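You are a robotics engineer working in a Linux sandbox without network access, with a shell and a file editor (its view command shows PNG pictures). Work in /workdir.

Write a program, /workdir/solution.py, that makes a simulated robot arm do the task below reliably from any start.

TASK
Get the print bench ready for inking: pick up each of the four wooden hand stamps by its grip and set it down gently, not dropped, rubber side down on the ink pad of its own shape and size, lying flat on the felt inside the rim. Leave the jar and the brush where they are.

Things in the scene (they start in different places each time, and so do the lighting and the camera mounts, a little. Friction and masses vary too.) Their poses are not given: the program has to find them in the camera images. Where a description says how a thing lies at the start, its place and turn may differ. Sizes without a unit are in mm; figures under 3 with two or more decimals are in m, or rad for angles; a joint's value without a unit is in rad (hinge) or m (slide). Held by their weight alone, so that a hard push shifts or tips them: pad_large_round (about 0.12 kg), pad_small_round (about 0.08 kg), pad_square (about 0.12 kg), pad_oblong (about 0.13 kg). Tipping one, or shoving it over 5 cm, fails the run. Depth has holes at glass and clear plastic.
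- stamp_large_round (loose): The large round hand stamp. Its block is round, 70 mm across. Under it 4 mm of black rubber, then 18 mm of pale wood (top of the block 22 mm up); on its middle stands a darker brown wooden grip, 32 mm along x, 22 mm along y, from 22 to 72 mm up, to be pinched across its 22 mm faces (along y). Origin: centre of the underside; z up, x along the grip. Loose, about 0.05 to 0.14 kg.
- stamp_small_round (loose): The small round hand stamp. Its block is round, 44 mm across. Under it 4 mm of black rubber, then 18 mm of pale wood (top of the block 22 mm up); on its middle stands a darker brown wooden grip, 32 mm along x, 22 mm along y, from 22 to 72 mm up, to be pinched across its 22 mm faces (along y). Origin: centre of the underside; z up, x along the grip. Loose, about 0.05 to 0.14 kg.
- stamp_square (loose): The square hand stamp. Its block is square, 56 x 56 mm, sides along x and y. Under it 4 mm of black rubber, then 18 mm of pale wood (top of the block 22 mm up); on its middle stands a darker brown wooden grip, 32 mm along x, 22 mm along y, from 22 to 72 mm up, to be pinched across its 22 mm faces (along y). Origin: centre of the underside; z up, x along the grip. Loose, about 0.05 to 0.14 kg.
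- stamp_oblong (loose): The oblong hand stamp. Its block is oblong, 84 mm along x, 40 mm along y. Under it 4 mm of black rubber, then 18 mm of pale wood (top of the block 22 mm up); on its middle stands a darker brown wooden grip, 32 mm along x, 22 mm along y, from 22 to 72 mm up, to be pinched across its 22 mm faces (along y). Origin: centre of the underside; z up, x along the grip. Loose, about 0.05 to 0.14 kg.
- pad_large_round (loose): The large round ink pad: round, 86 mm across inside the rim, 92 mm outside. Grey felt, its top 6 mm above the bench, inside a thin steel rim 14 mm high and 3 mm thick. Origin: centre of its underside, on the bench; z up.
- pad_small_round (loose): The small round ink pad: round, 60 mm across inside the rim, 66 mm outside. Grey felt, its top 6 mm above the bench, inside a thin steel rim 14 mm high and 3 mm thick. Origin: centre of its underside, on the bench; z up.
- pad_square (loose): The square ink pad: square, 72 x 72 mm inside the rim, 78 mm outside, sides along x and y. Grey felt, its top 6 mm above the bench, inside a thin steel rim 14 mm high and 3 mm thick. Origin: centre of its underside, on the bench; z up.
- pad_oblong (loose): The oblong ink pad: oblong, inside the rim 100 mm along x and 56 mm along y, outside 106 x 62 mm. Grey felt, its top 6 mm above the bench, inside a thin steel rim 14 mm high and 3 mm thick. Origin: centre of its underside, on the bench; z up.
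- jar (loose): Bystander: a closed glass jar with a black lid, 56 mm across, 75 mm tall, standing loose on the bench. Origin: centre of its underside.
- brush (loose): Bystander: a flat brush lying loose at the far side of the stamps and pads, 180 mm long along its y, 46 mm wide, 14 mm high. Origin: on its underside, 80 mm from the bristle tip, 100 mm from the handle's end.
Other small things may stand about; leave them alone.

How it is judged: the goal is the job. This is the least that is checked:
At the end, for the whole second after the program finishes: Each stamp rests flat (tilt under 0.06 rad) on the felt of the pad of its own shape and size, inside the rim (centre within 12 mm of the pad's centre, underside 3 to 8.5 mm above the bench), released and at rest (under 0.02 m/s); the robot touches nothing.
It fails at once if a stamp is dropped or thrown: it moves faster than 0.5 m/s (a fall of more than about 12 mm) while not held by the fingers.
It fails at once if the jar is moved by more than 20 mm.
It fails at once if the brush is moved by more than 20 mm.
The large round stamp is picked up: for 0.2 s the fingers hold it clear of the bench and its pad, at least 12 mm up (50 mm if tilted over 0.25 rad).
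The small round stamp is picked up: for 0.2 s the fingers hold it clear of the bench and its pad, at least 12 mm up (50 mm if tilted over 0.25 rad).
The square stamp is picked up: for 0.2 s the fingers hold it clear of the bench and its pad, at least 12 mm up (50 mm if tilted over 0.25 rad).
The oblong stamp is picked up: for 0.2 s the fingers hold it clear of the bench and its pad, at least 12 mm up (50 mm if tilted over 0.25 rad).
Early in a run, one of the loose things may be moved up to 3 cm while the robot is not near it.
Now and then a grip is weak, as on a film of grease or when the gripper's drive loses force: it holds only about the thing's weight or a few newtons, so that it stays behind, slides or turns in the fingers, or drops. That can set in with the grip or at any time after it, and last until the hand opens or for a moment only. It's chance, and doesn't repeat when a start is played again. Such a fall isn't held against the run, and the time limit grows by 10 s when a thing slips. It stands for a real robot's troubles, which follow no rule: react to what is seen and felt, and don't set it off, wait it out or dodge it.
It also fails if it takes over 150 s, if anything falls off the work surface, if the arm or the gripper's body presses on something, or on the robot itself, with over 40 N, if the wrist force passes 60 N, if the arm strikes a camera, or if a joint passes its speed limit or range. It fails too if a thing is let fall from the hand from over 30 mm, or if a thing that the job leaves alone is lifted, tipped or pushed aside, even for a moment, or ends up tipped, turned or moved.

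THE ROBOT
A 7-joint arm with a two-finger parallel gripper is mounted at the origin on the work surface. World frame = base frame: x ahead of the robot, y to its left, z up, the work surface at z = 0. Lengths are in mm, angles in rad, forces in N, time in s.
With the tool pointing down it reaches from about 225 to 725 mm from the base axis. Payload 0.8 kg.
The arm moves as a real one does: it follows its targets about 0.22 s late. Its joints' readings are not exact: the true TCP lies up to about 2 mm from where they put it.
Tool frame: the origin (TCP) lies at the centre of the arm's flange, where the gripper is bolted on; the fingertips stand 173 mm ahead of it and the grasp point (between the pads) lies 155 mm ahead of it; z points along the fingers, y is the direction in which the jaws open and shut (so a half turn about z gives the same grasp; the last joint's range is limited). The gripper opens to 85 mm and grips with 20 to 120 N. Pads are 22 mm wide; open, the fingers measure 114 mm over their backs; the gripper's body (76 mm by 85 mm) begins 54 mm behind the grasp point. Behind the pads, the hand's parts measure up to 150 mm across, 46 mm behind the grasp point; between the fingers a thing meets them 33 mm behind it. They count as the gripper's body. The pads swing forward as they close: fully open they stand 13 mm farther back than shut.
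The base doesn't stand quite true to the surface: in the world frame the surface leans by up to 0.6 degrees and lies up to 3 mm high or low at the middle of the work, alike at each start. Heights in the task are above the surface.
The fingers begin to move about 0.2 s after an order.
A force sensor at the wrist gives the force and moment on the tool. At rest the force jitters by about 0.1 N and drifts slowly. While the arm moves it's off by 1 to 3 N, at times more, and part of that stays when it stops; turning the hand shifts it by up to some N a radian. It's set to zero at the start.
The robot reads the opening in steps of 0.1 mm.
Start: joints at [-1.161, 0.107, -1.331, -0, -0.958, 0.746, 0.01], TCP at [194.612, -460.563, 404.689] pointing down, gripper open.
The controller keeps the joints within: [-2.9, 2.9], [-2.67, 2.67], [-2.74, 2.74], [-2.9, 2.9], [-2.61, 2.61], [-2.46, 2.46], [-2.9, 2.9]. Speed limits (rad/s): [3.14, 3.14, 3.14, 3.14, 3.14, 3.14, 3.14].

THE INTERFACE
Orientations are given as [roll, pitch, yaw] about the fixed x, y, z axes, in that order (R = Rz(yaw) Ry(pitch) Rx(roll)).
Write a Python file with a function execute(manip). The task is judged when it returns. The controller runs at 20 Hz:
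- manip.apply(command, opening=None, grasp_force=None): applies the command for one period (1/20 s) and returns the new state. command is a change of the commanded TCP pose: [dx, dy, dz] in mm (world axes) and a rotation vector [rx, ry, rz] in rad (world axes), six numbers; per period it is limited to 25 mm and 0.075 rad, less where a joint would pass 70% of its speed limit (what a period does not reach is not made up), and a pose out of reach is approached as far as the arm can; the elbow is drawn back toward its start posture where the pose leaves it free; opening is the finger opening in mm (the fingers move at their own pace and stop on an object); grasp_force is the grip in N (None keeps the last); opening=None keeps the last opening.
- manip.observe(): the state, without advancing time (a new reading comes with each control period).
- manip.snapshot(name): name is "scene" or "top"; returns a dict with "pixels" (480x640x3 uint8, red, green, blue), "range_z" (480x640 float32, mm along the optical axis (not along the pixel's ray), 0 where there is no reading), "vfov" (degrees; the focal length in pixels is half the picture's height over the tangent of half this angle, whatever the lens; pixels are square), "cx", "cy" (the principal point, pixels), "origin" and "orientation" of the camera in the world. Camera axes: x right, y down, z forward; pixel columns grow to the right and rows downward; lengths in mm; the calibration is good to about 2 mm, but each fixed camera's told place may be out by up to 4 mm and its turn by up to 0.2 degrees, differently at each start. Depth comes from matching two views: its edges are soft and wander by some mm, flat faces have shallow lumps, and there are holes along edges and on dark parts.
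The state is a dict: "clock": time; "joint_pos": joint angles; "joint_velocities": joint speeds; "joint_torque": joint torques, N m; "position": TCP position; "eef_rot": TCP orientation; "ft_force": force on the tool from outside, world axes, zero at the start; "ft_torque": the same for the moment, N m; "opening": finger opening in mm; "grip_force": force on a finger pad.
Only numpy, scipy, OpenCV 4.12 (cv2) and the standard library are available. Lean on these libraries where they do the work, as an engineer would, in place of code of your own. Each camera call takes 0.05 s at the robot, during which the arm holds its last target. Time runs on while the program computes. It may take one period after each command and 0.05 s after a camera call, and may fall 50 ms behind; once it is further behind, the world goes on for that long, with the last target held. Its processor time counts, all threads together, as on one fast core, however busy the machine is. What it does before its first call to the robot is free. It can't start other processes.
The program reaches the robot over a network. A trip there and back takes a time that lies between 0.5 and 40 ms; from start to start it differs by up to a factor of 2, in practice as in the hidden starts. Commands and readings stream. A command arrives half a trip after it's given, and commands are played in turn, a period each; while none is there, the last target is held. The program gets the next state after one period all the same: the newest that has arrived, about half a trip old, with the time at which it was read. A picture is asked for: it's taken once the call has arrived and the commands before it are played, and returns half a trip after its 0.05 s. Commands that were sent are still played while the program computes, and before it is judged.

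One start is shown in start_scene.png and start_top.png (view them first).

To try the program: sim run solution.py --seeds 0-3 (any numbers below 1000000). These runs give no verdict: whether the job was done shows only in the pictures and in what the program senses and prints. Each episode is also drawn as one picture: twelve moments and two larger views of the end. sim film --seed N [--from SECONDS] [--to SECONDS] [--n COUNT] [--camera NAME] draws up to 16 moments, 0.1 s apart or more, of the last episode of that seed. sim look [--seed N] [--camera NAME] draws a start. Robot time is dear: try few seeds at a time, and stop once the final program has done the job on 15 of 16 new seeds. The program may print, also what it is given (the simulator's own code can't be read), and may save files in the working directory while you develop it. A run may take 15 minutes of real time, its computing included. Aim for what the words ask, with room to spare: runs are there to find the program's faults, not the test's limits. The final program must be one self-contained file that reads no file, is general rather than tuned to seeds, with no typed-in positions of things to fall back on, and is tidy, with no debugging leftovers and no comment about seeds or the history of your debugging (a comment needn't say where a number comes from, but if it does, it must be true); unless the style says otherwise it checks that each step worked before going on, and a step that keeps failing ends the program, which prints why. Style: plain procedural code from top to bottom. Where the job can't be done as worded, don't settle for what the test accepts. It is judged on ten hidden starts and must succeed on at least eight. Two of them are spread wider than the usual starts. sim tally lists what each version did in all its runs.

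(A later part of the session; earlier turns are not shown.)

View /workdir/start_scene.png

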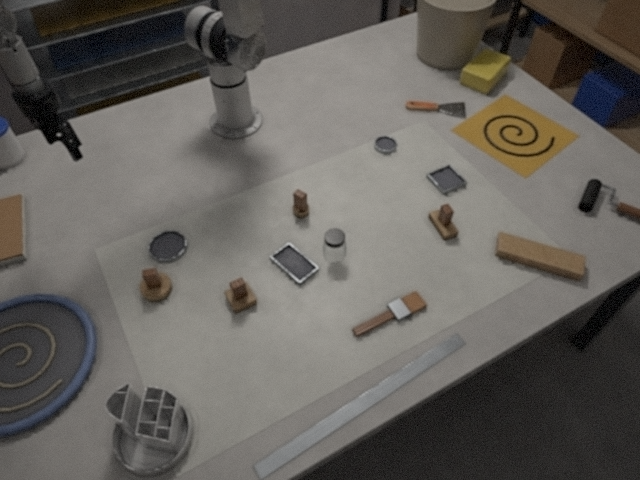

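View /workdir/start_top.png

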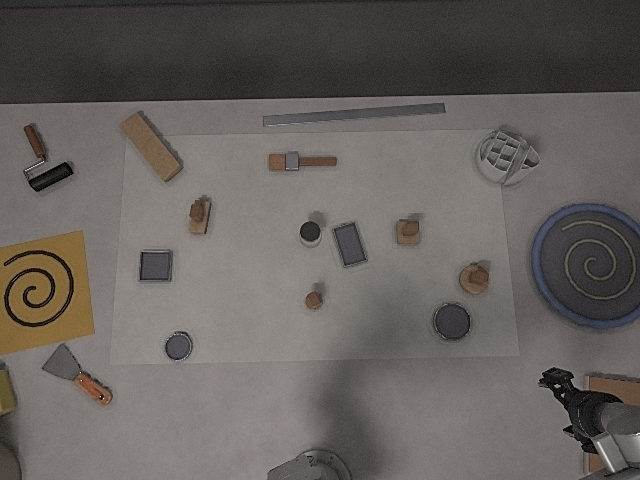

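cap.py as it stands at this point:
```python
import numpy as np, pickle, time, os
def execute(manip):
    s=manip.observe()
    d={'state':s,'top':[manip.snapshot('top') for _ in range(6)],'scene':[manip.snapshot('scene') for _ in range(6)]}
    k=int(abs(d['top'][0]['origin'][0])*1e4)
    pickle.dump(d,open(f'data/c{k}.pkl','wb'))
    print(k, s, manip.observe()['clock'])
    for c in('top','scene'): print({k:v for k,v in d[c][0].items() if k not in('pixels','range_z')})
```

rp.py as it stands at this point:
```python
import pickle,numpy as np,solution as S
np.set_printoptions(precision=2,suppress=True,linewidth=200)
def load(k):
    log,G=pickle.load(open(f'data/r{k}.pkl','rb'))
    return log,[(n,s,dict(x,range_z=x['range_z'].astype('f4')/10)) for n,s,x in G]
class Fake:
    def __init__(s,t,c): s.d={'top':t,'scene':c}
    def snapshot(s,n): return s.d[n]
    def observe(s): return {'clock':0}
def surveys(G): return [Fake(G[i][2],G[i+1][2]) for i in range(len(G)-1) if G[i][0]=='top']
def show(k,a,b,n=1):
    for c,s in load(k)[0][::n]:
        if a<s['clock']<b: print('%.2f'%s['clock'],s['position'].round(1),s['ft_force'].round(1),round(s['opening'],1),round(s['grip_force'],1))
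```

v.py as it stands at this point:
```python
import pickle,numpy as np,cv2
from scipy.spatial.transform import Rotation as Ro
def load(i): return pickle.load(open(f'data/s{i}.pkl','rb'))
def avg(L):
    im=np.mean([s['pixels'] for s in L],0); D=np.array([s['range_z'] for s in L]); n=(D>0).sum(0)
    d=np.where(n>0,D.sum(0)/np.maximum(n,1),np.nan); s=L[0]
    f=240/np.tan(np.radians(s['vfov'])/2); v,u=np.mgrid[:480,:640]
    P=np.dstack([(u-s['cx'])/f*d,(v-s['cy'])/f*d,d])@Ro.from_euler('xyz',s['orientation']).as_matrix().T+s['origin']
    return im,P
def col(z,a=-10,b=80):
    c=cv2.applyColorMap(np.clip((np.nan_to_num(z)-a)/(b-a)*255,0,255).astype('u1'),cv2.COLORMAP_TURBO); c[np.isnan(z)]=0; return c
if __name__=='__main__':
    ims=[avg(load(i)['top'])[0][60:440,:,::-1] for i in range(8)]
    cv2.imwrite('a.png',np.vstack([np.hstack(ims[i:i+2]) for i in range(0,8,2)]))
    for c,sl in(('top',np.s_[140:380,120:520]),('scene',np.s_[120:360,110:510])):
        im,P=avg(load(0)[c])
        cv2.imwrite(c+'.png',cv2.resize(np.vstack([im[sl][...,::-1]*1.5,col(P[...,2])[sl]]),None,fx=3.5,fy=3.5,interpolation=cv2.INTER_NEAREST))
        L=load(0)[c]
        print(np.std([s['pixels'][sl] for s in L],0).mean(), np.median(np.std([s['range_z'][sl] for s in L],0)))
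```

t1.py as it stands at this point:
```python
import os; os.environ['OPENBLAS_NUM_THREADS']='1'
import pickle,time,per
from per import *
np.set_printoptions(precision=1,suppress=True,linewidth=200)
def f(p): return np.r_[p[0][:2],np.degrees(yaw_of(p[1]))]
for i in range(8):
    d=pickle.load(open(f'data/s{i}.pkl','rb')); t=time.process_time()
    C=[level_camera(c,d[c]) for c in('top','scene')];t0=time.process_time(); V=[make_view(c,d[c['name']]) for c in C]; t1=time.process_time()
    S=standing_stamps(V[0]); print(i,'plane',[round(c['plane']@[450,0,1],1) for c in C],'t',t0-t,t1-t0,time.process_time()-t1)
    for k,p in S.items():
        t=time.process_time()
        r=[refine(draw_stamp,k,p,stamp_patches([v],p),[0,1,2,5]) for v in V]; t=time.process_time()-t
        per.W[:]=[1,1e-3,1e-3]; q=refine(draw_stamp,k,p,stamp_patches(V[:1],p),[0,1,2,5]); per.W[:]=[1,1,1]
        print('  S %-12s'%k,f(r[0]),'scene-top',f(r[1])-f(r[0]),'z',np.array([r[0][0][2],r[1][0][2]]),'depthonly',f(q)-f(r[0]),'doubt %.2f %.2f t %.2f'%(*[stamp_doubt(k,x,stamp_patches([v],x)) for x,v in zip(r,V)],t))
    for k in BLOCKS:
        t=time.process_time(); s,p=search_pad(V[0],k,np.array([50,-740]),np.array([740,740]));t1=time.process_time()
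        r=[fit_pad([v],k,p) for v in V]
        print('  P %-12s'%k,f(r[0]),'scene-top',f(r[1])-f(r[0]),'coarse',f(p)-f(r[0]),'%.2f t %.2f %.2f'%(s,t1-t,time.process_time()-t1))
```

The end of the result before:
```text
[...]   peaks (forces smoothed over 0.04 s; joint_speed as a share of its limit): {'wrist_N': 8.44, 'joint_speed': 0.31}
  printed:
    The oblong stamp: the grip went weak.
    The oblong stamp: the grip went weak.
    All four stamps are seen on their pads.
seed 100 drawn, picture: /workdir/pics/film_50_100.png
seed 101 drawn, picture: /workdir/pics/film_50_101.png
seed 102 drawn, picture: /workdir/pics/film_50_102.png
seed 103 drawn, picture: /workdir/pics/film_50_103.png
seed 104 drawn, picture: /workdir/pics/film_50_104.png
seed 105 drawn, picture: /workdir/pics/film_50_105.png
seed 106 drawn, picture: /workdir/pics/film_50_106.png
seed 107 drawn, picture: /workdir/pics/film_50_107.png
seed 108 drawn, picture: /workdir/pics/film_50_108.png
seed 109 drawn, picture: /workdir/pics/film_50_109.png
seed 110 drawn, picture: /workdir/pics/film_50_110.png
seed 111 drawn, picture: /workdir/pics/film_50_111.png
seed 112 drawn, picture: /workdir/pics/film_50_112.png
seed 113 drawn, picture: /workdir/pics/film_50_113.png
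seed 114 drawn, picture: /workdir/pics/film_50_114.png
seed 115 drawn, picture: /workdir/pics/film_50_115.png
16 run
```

```bash
cd /workdir; python3 -c "
import cv2,numpy as np
T=[]
for s in range(100,116):
    a=cv2.imread(f'pics/film_50_{s}.png')[675:][130:380,90:510]; a=cv2.resize(cv2.convertScaleAbs(a,alpha=1.5),None,fx=1.8,fy=1.8,interpolation=cv2.INTER_CUBIC); cv2.putText(a,str(s),(5,25),0,.8,(0,0,255),2); T.append(a)
for n,o in(('a',0),('b',8)): cv2.imwrite(n+'.png',np.vstack([np.hstack(T[o+i:o+i+2]) for i in(0,2,4,6)]))
"; sim film --seed 107 --from 25 --to 118 --n 16; sim tally
```

View /workdir/a.png

View /workdir/b.png

View /workdir/pics/film_50_107.png

```text
picture: /workdir/pics/part_1_107.png
versions 1-5: 17 runs
version 6, devtilt.py: 1 runs, on seeds 0; peak wrist force 4 N, highest fall 0 mm, largest shift of a thing to be left alone 0 mm
version 7, devinj.py: 1 runs, on seeds 2; peak wrist force 15 N, highest fall 9 mm, largest shift of a thing to be left alone 0 mm
version 8, devinj.py: 1 runs, on seeds 4; peak wrist force 7 N, highest fall 54 mm, largest shift of a thing to be left alone 0 mm
version 9, devinj.py: 1 runs, on seeds 7; peak wrist force 7 N, highest fall 50 mm, largest shift of a thing to be left alone 0 mm
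version 10, devinj.py: 2 runs, on seeds 5-6; peak wrist force 18 N, highest fall 15 mm, largest shift of a thing to be left alone 0 mm
version 11, devinj.py: 1 runs, on seeds 6; peak wrist force 20 N, highest fall 11 mm, largest shift of a thing to be left alone 0 mm
version 12, dev.py: 6 runs, on seeds 10-15; peak wrist force 9 N, highest fall 0 mm, largest shift of a thing to be left alone 0 mm
version 13, devinj.py: 1 runs, on seeds 13; peak wrist force 3 N, highest fall 48 mm, largest shift of a thing to be left alone 0 mm
version 14, devinj.py: 1 runs, on seeds 15; peak wrist force 3 N, highest fall 0 mm, largest shift of a thing to be left alone 0 mm
version 15, devinj.py: 1 runs, on seeds 13; peak wrist force 4 N, highest fall 53 mm, largest shift of a thing to be left alone 0 mm
version 16, devinj.py: 1 runs, on seeds 15; peak wrist force 10 N, highest fall 48 mm, largest shift of a thing to be left alone 0 mm
version 17, solution.py as it stands: 16 runs, on seeds 100-115; peak wrist force 12 N, highest fall 0 mm, largest shift of a thing to be left alone 13 mm
```

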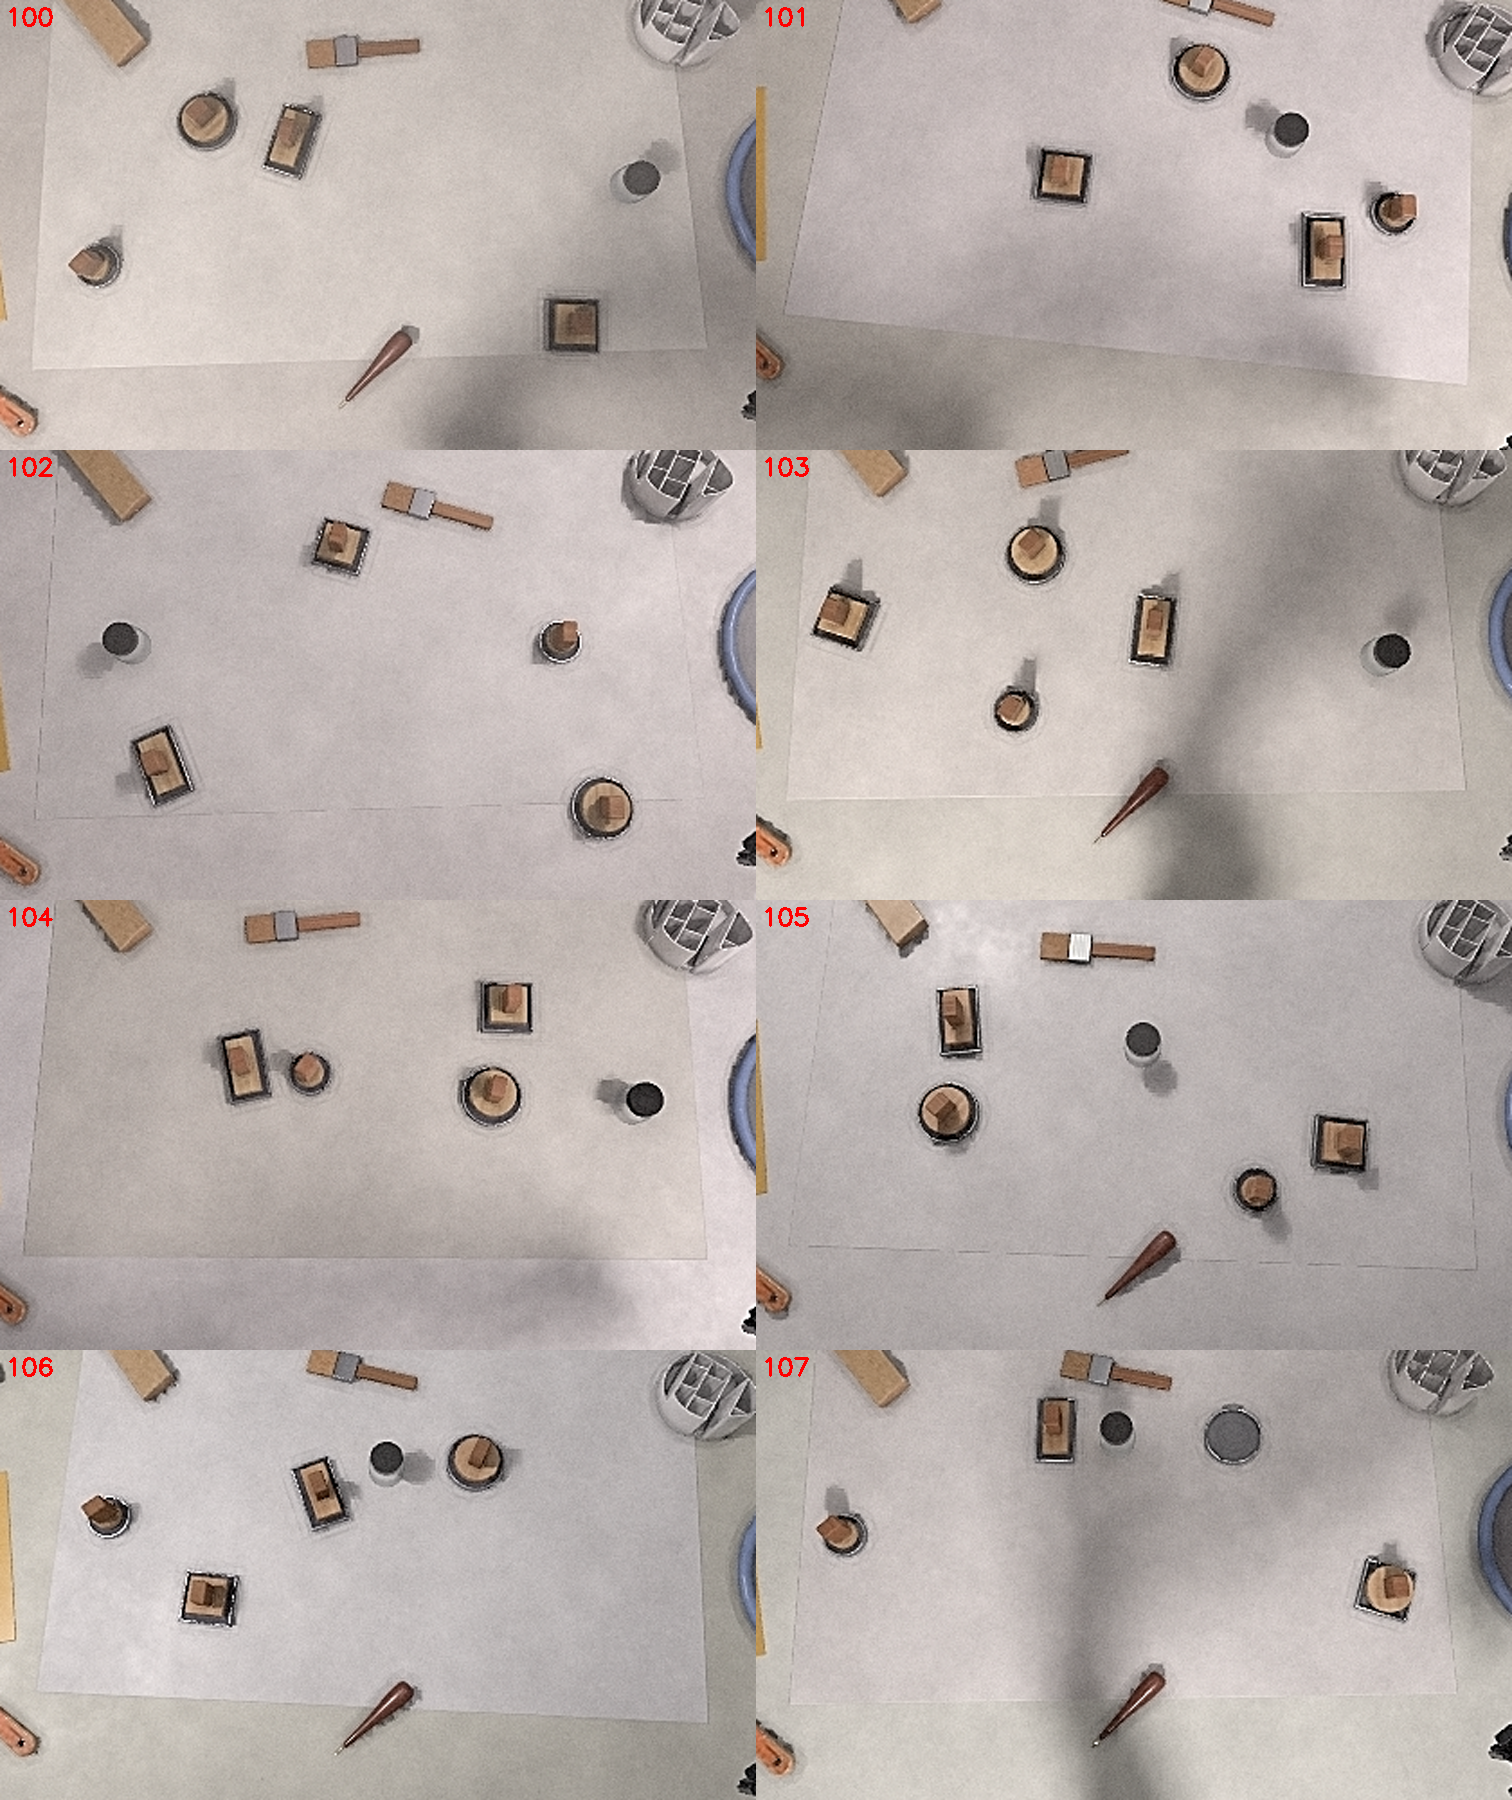

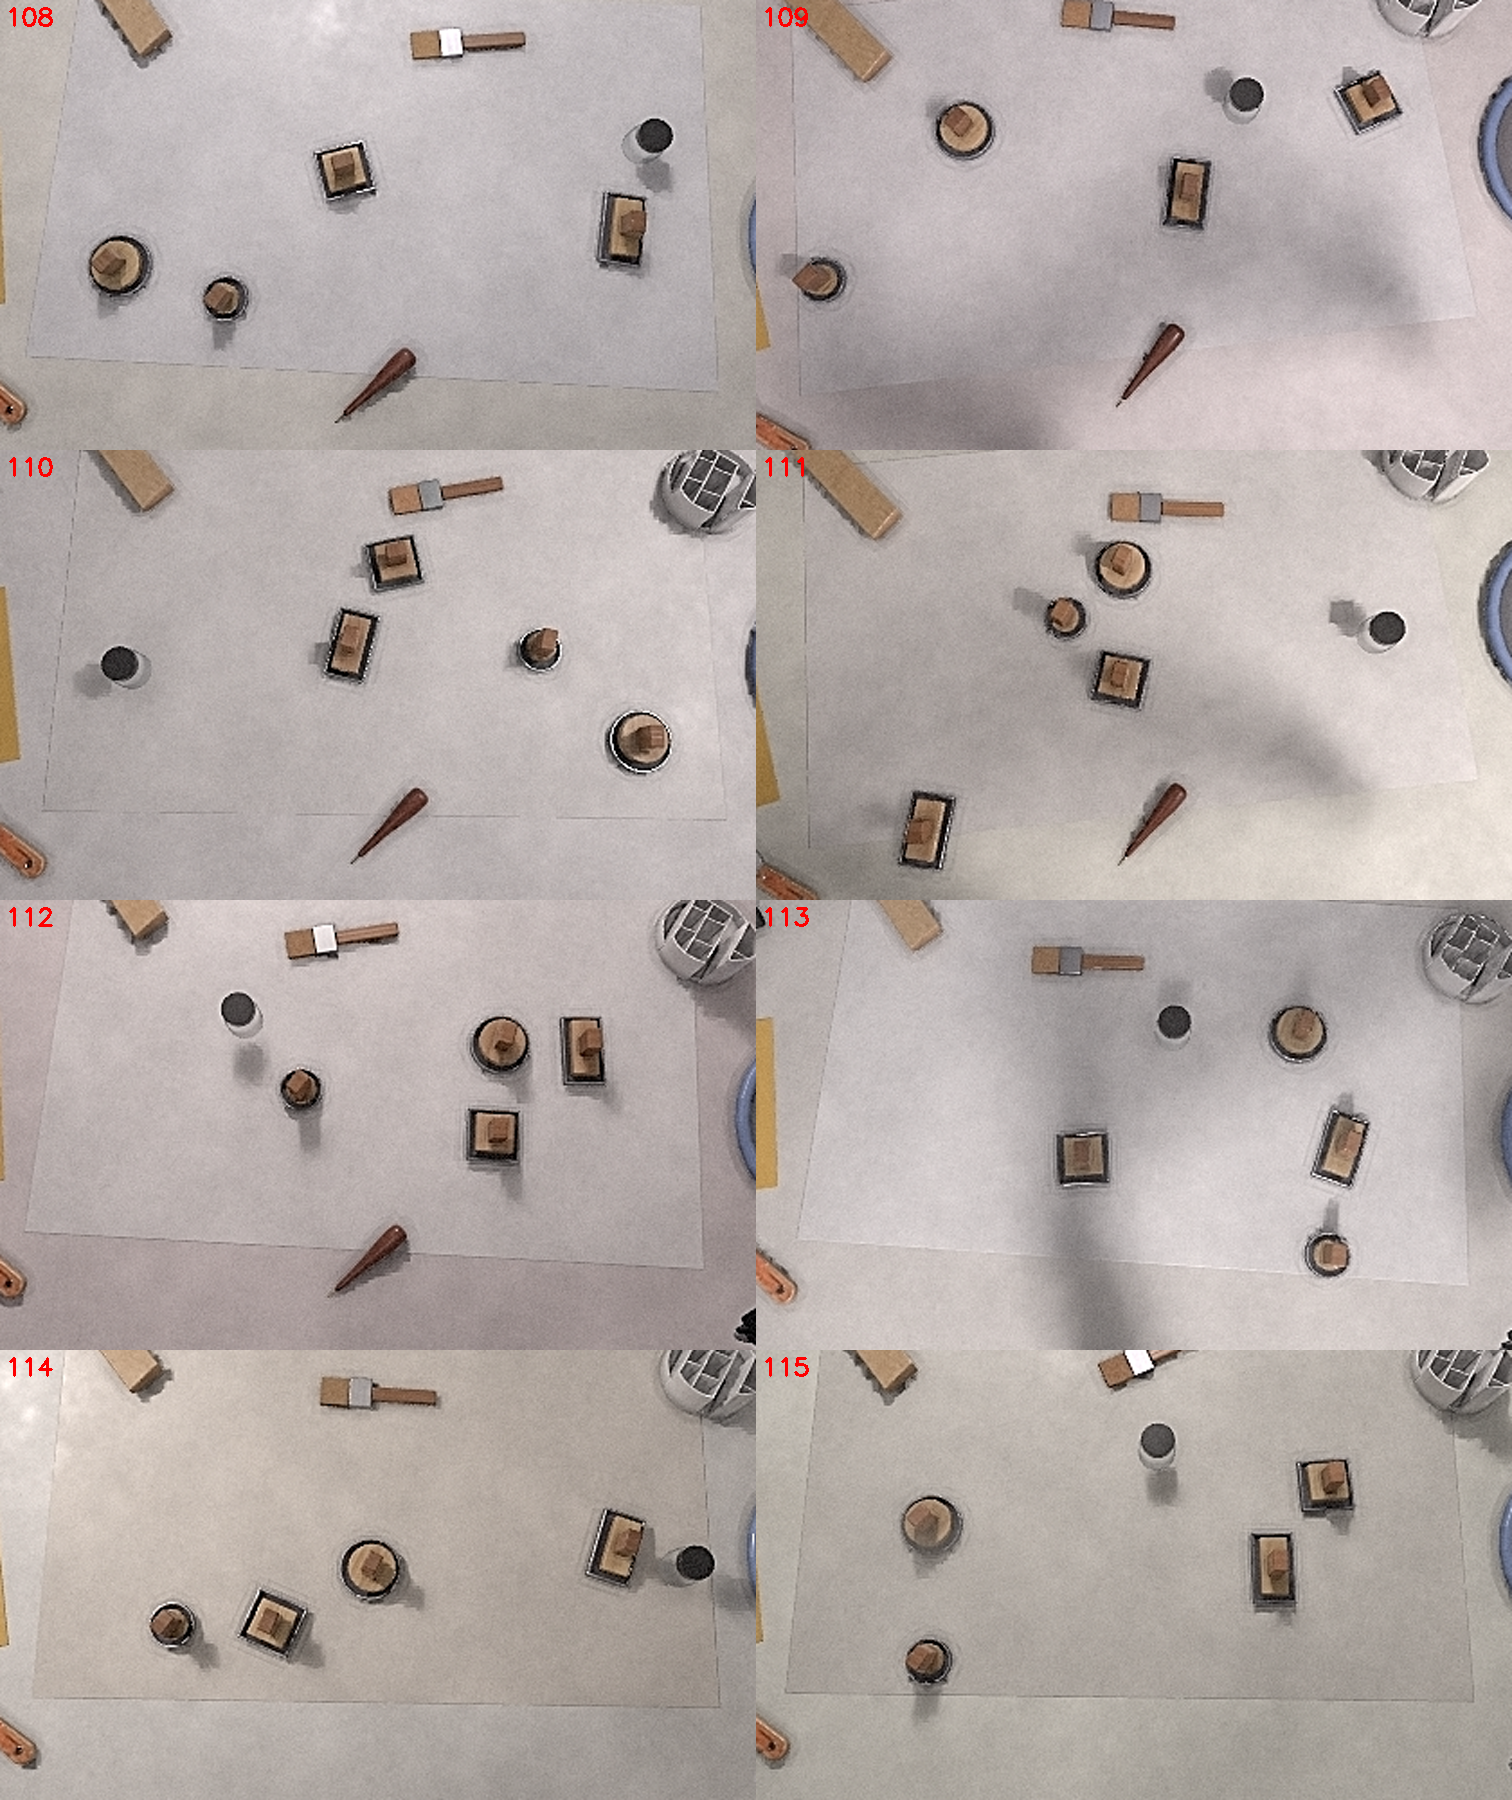

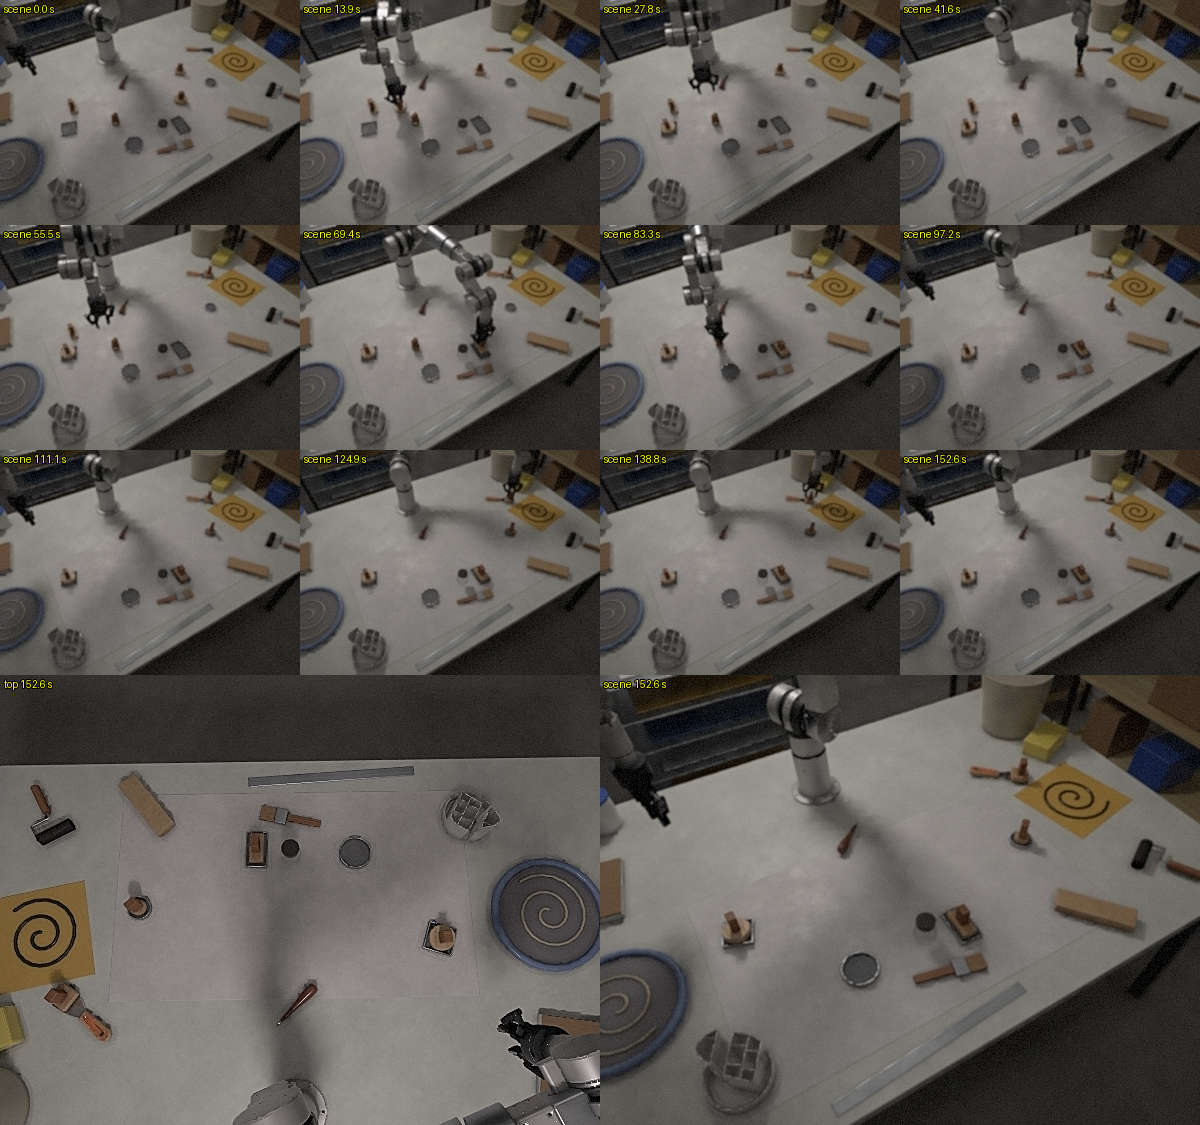

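```bash
cd /workdir; mkdir -p caps; cat > cap.py <<'E'
import numpy as np, pickle
def execute(manip):
    d={c:[manip.snapshot(c) for _ in range(5)] for c in('top','scene')}
    k=int(abs(d['top'][0]['origin'][0])*1e4)
    pickle.dump(d,open(f'caps/c{k}.pkl','wb')); print('key',k)
E
sim run cap.py --seeds 107 | grep key; sim run cap.py --seeds 200-239 | tail -1
cat > t12.py <<'E'
import os; os.environ['OPENBLAS_NUM_THREADS']='1'
from rp import *
import glob,cv2
from v import col
cv2.setNumThreads(0)
fs=sorted(glob.glob('caps/*.pkl'),key=os.path.getmtime)
def ev(f):
    d=pickle.load(open(f,'rb')); v=S.make_view(S.level_camera('top',d['top']),d['top'])
    try: p=S.find_pads(v)
    except S.StepFailed as e: return f,str(e)
    return f,np.array([S.search_pad(v,k,q[0][:2]-5,q[0][:2]+5)[0] for k,q in p.items()]),np.array([np.median(S.cut_patch(v,q[0],12,'hides_pad')['height']) for q in p.values()])
from multiprocessing import Pool
for r in Pool(4).map(ev,fs): print(*r)
d=pickle.load(open(fs[0],'rb'));R=[]
for c in('top','scene'):
    v=S.make_view(S.level_camera(c,d[c]),d[c]); R.append(np.hstack([col(v['height'],-4,14),col(v['light'],0,1.3),col(v['hides_pad']+2.*v['in_reach'],0,3)]))
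cv2.imwrite('a.png',np.vstack(R))
E
python3 t12.py
```

View /workdir/a.png

```text
    key 2989359
40 run
caps/c2989359.pkl [0.6  0.55 0.59 0.73] [6.91 7.74 4.92 4.87]
caps/c3155307.pkl [0.73 0.74 0.69 0.77] [4.41 4.95 4.42 5.76]
caps/c3144670.pkl [0.69 0.83 0.64 0.61] [5.42 5.57 4.19 6.82]
caps/c3236075.pkl [0.61 0.63 0.67 0.78] [4.65 5.32 4.59 5.23]
caps/c3344041.pkl [0.67 0.73 0.69 0.73] [5.18 5.13 4.59 5.59]
caps/c2992220.pkl [0.7  0.73 0.74 0.77] [5.78 5.35 6.11 5.82]
caps/c3264650.pkl [0.64 0.59 0.68 0.78] [4.79 6.1  4.95 5.97]
caps/c3287011.pkl [0.75 0.66 0.6  0.67] [6.   4.97 5.85 4.89]
caps/c3085963.pkl [0.72 0.71 0.7  0.73] [6.89 6.25 4.99 5.73]
caps/c3331943.pkl [0.77 0.67 0.71 0.68] [6.25 4.45 4.64 5.13]
caps/c2962492.pkl [0.72 0.68 0.72 0.71] [4.8  4.61 6.06 4.93]
caps/c3144853.pkl [0.6  0.58 0.66 0.78] [4.98 4.92 3.63 4.95]
caps/c3323703.pkl [0.72 0.75 0.69 0.66] [6.46 5.88 4.75 4.36]
caps/c3275937.pkl [0.74 0.69 0.73 0.76] [5.1  4.77 5.16 6.09]
caps/c2973655.pkl [0.75 0.67 0.7  0.73] [5.39 4.72 4.23 5.86]
caps/c3327575.pkl [0.74 0.64 0.67 0.64] [4.83 5.58 5.88 4.9 ]
caps/c3190857.pkl [0.67 0.68 0.65 0.71] [5.01 5.38 5.03 5.94]
caps/c3314845.pkl [0.6  0.69 0.58 0.75] [6.01 5.18 5.91 5.88]
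caps/c3235567.pkl [0.69 0.65 0.66 0.72] [3.81 6.04 4.98 6.09]
caps/c3116616.pkl [0.77 0.73 0.81 0.76] [5.52 6.46 5.82 5.63]
caps/c3004783.pkl [0.64 0.66 0.7  0.69] [5.25 6.3  5.05 5.01]
caps/c3048045.pkl [0.63 0.65 0.77 0.75] [4.9  5.09 5.93 5.73]
caps/c3094459.pkl [0.71 0.69 0.68 0.67] [5.64 5.84 6.09 4.89]
caps/c2976345.pkl [0.74 0.73 0.71 0.73] [4.41 6.16 5.83 5.65]
caps/c3029920.pkl [0.72 0.67 0.62 0.74] [5.06 4.4  4.61 7.05]
caps/c3150134.pkl [0.71 0.7  0.64 0.66] [4.76 5.28 5.59 5.31]
caps/c3314646.pkl [0.7  0.76 0.68 0.63] [5.51 5.65 5.13 5.3 ]
caps/c3292993.pkl [0.74 0.76 0.73 0.73] [6.11 6.79 5.91 5.82]
caps/c3312922.pkl [0.71 0.72 0.69 0.68] [5.14 6.08 5.32 4.5 ]
caps/c2955510.pkl [0.76 0.72 0.64 0.72] [6.35 6.21 5.07 5.69]
caps/c3347292.pkl [0.65 0.68 0.67 0.75] [4.02 5.24 5.14 5.39]
caps/c3348958.pkl [0.65 0.72 0.75 0.73] [5.86 5.42 5.36 6.25]
caps/c3232876.pkl [0.73 0.71 0.73 0.73] [5.24 6.07 4.04 5.87]
caps/c3285615.pkl [0.71 0.72 0.66 0.73] [4.8  6.33 4.72 5.96]
caps/c3155839.pkl [0.65 0.65 0.7  0.76] [4.27 3.82 5.82 4.74]
caps/c3325573.pkl [0.81 0.61 0.74 0.77] [5.86 5.59 5.41 5.  ]
caps/c3096771.pkl [0.69 0.71 0.59 0.71] [5.84 4.67 6.06 6.68]
caps/c3030807.pkl [0.66 0.7  0.67 0.75] [5.66 5.11 4.3  5.21]
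caps/c3270899.pkl [0.74 0.69 0.67 0.74] [4.83 4.74 4.69 6.6 ]
caps/c3281928.pkl [0.63 0.66 0.67 0.72] [6.25 5.27 4.5  5.45]
caps/c3307237.pkl [0.75 0.65 0.62 0.78] [6.24 5.4  4.07 6.47]
```

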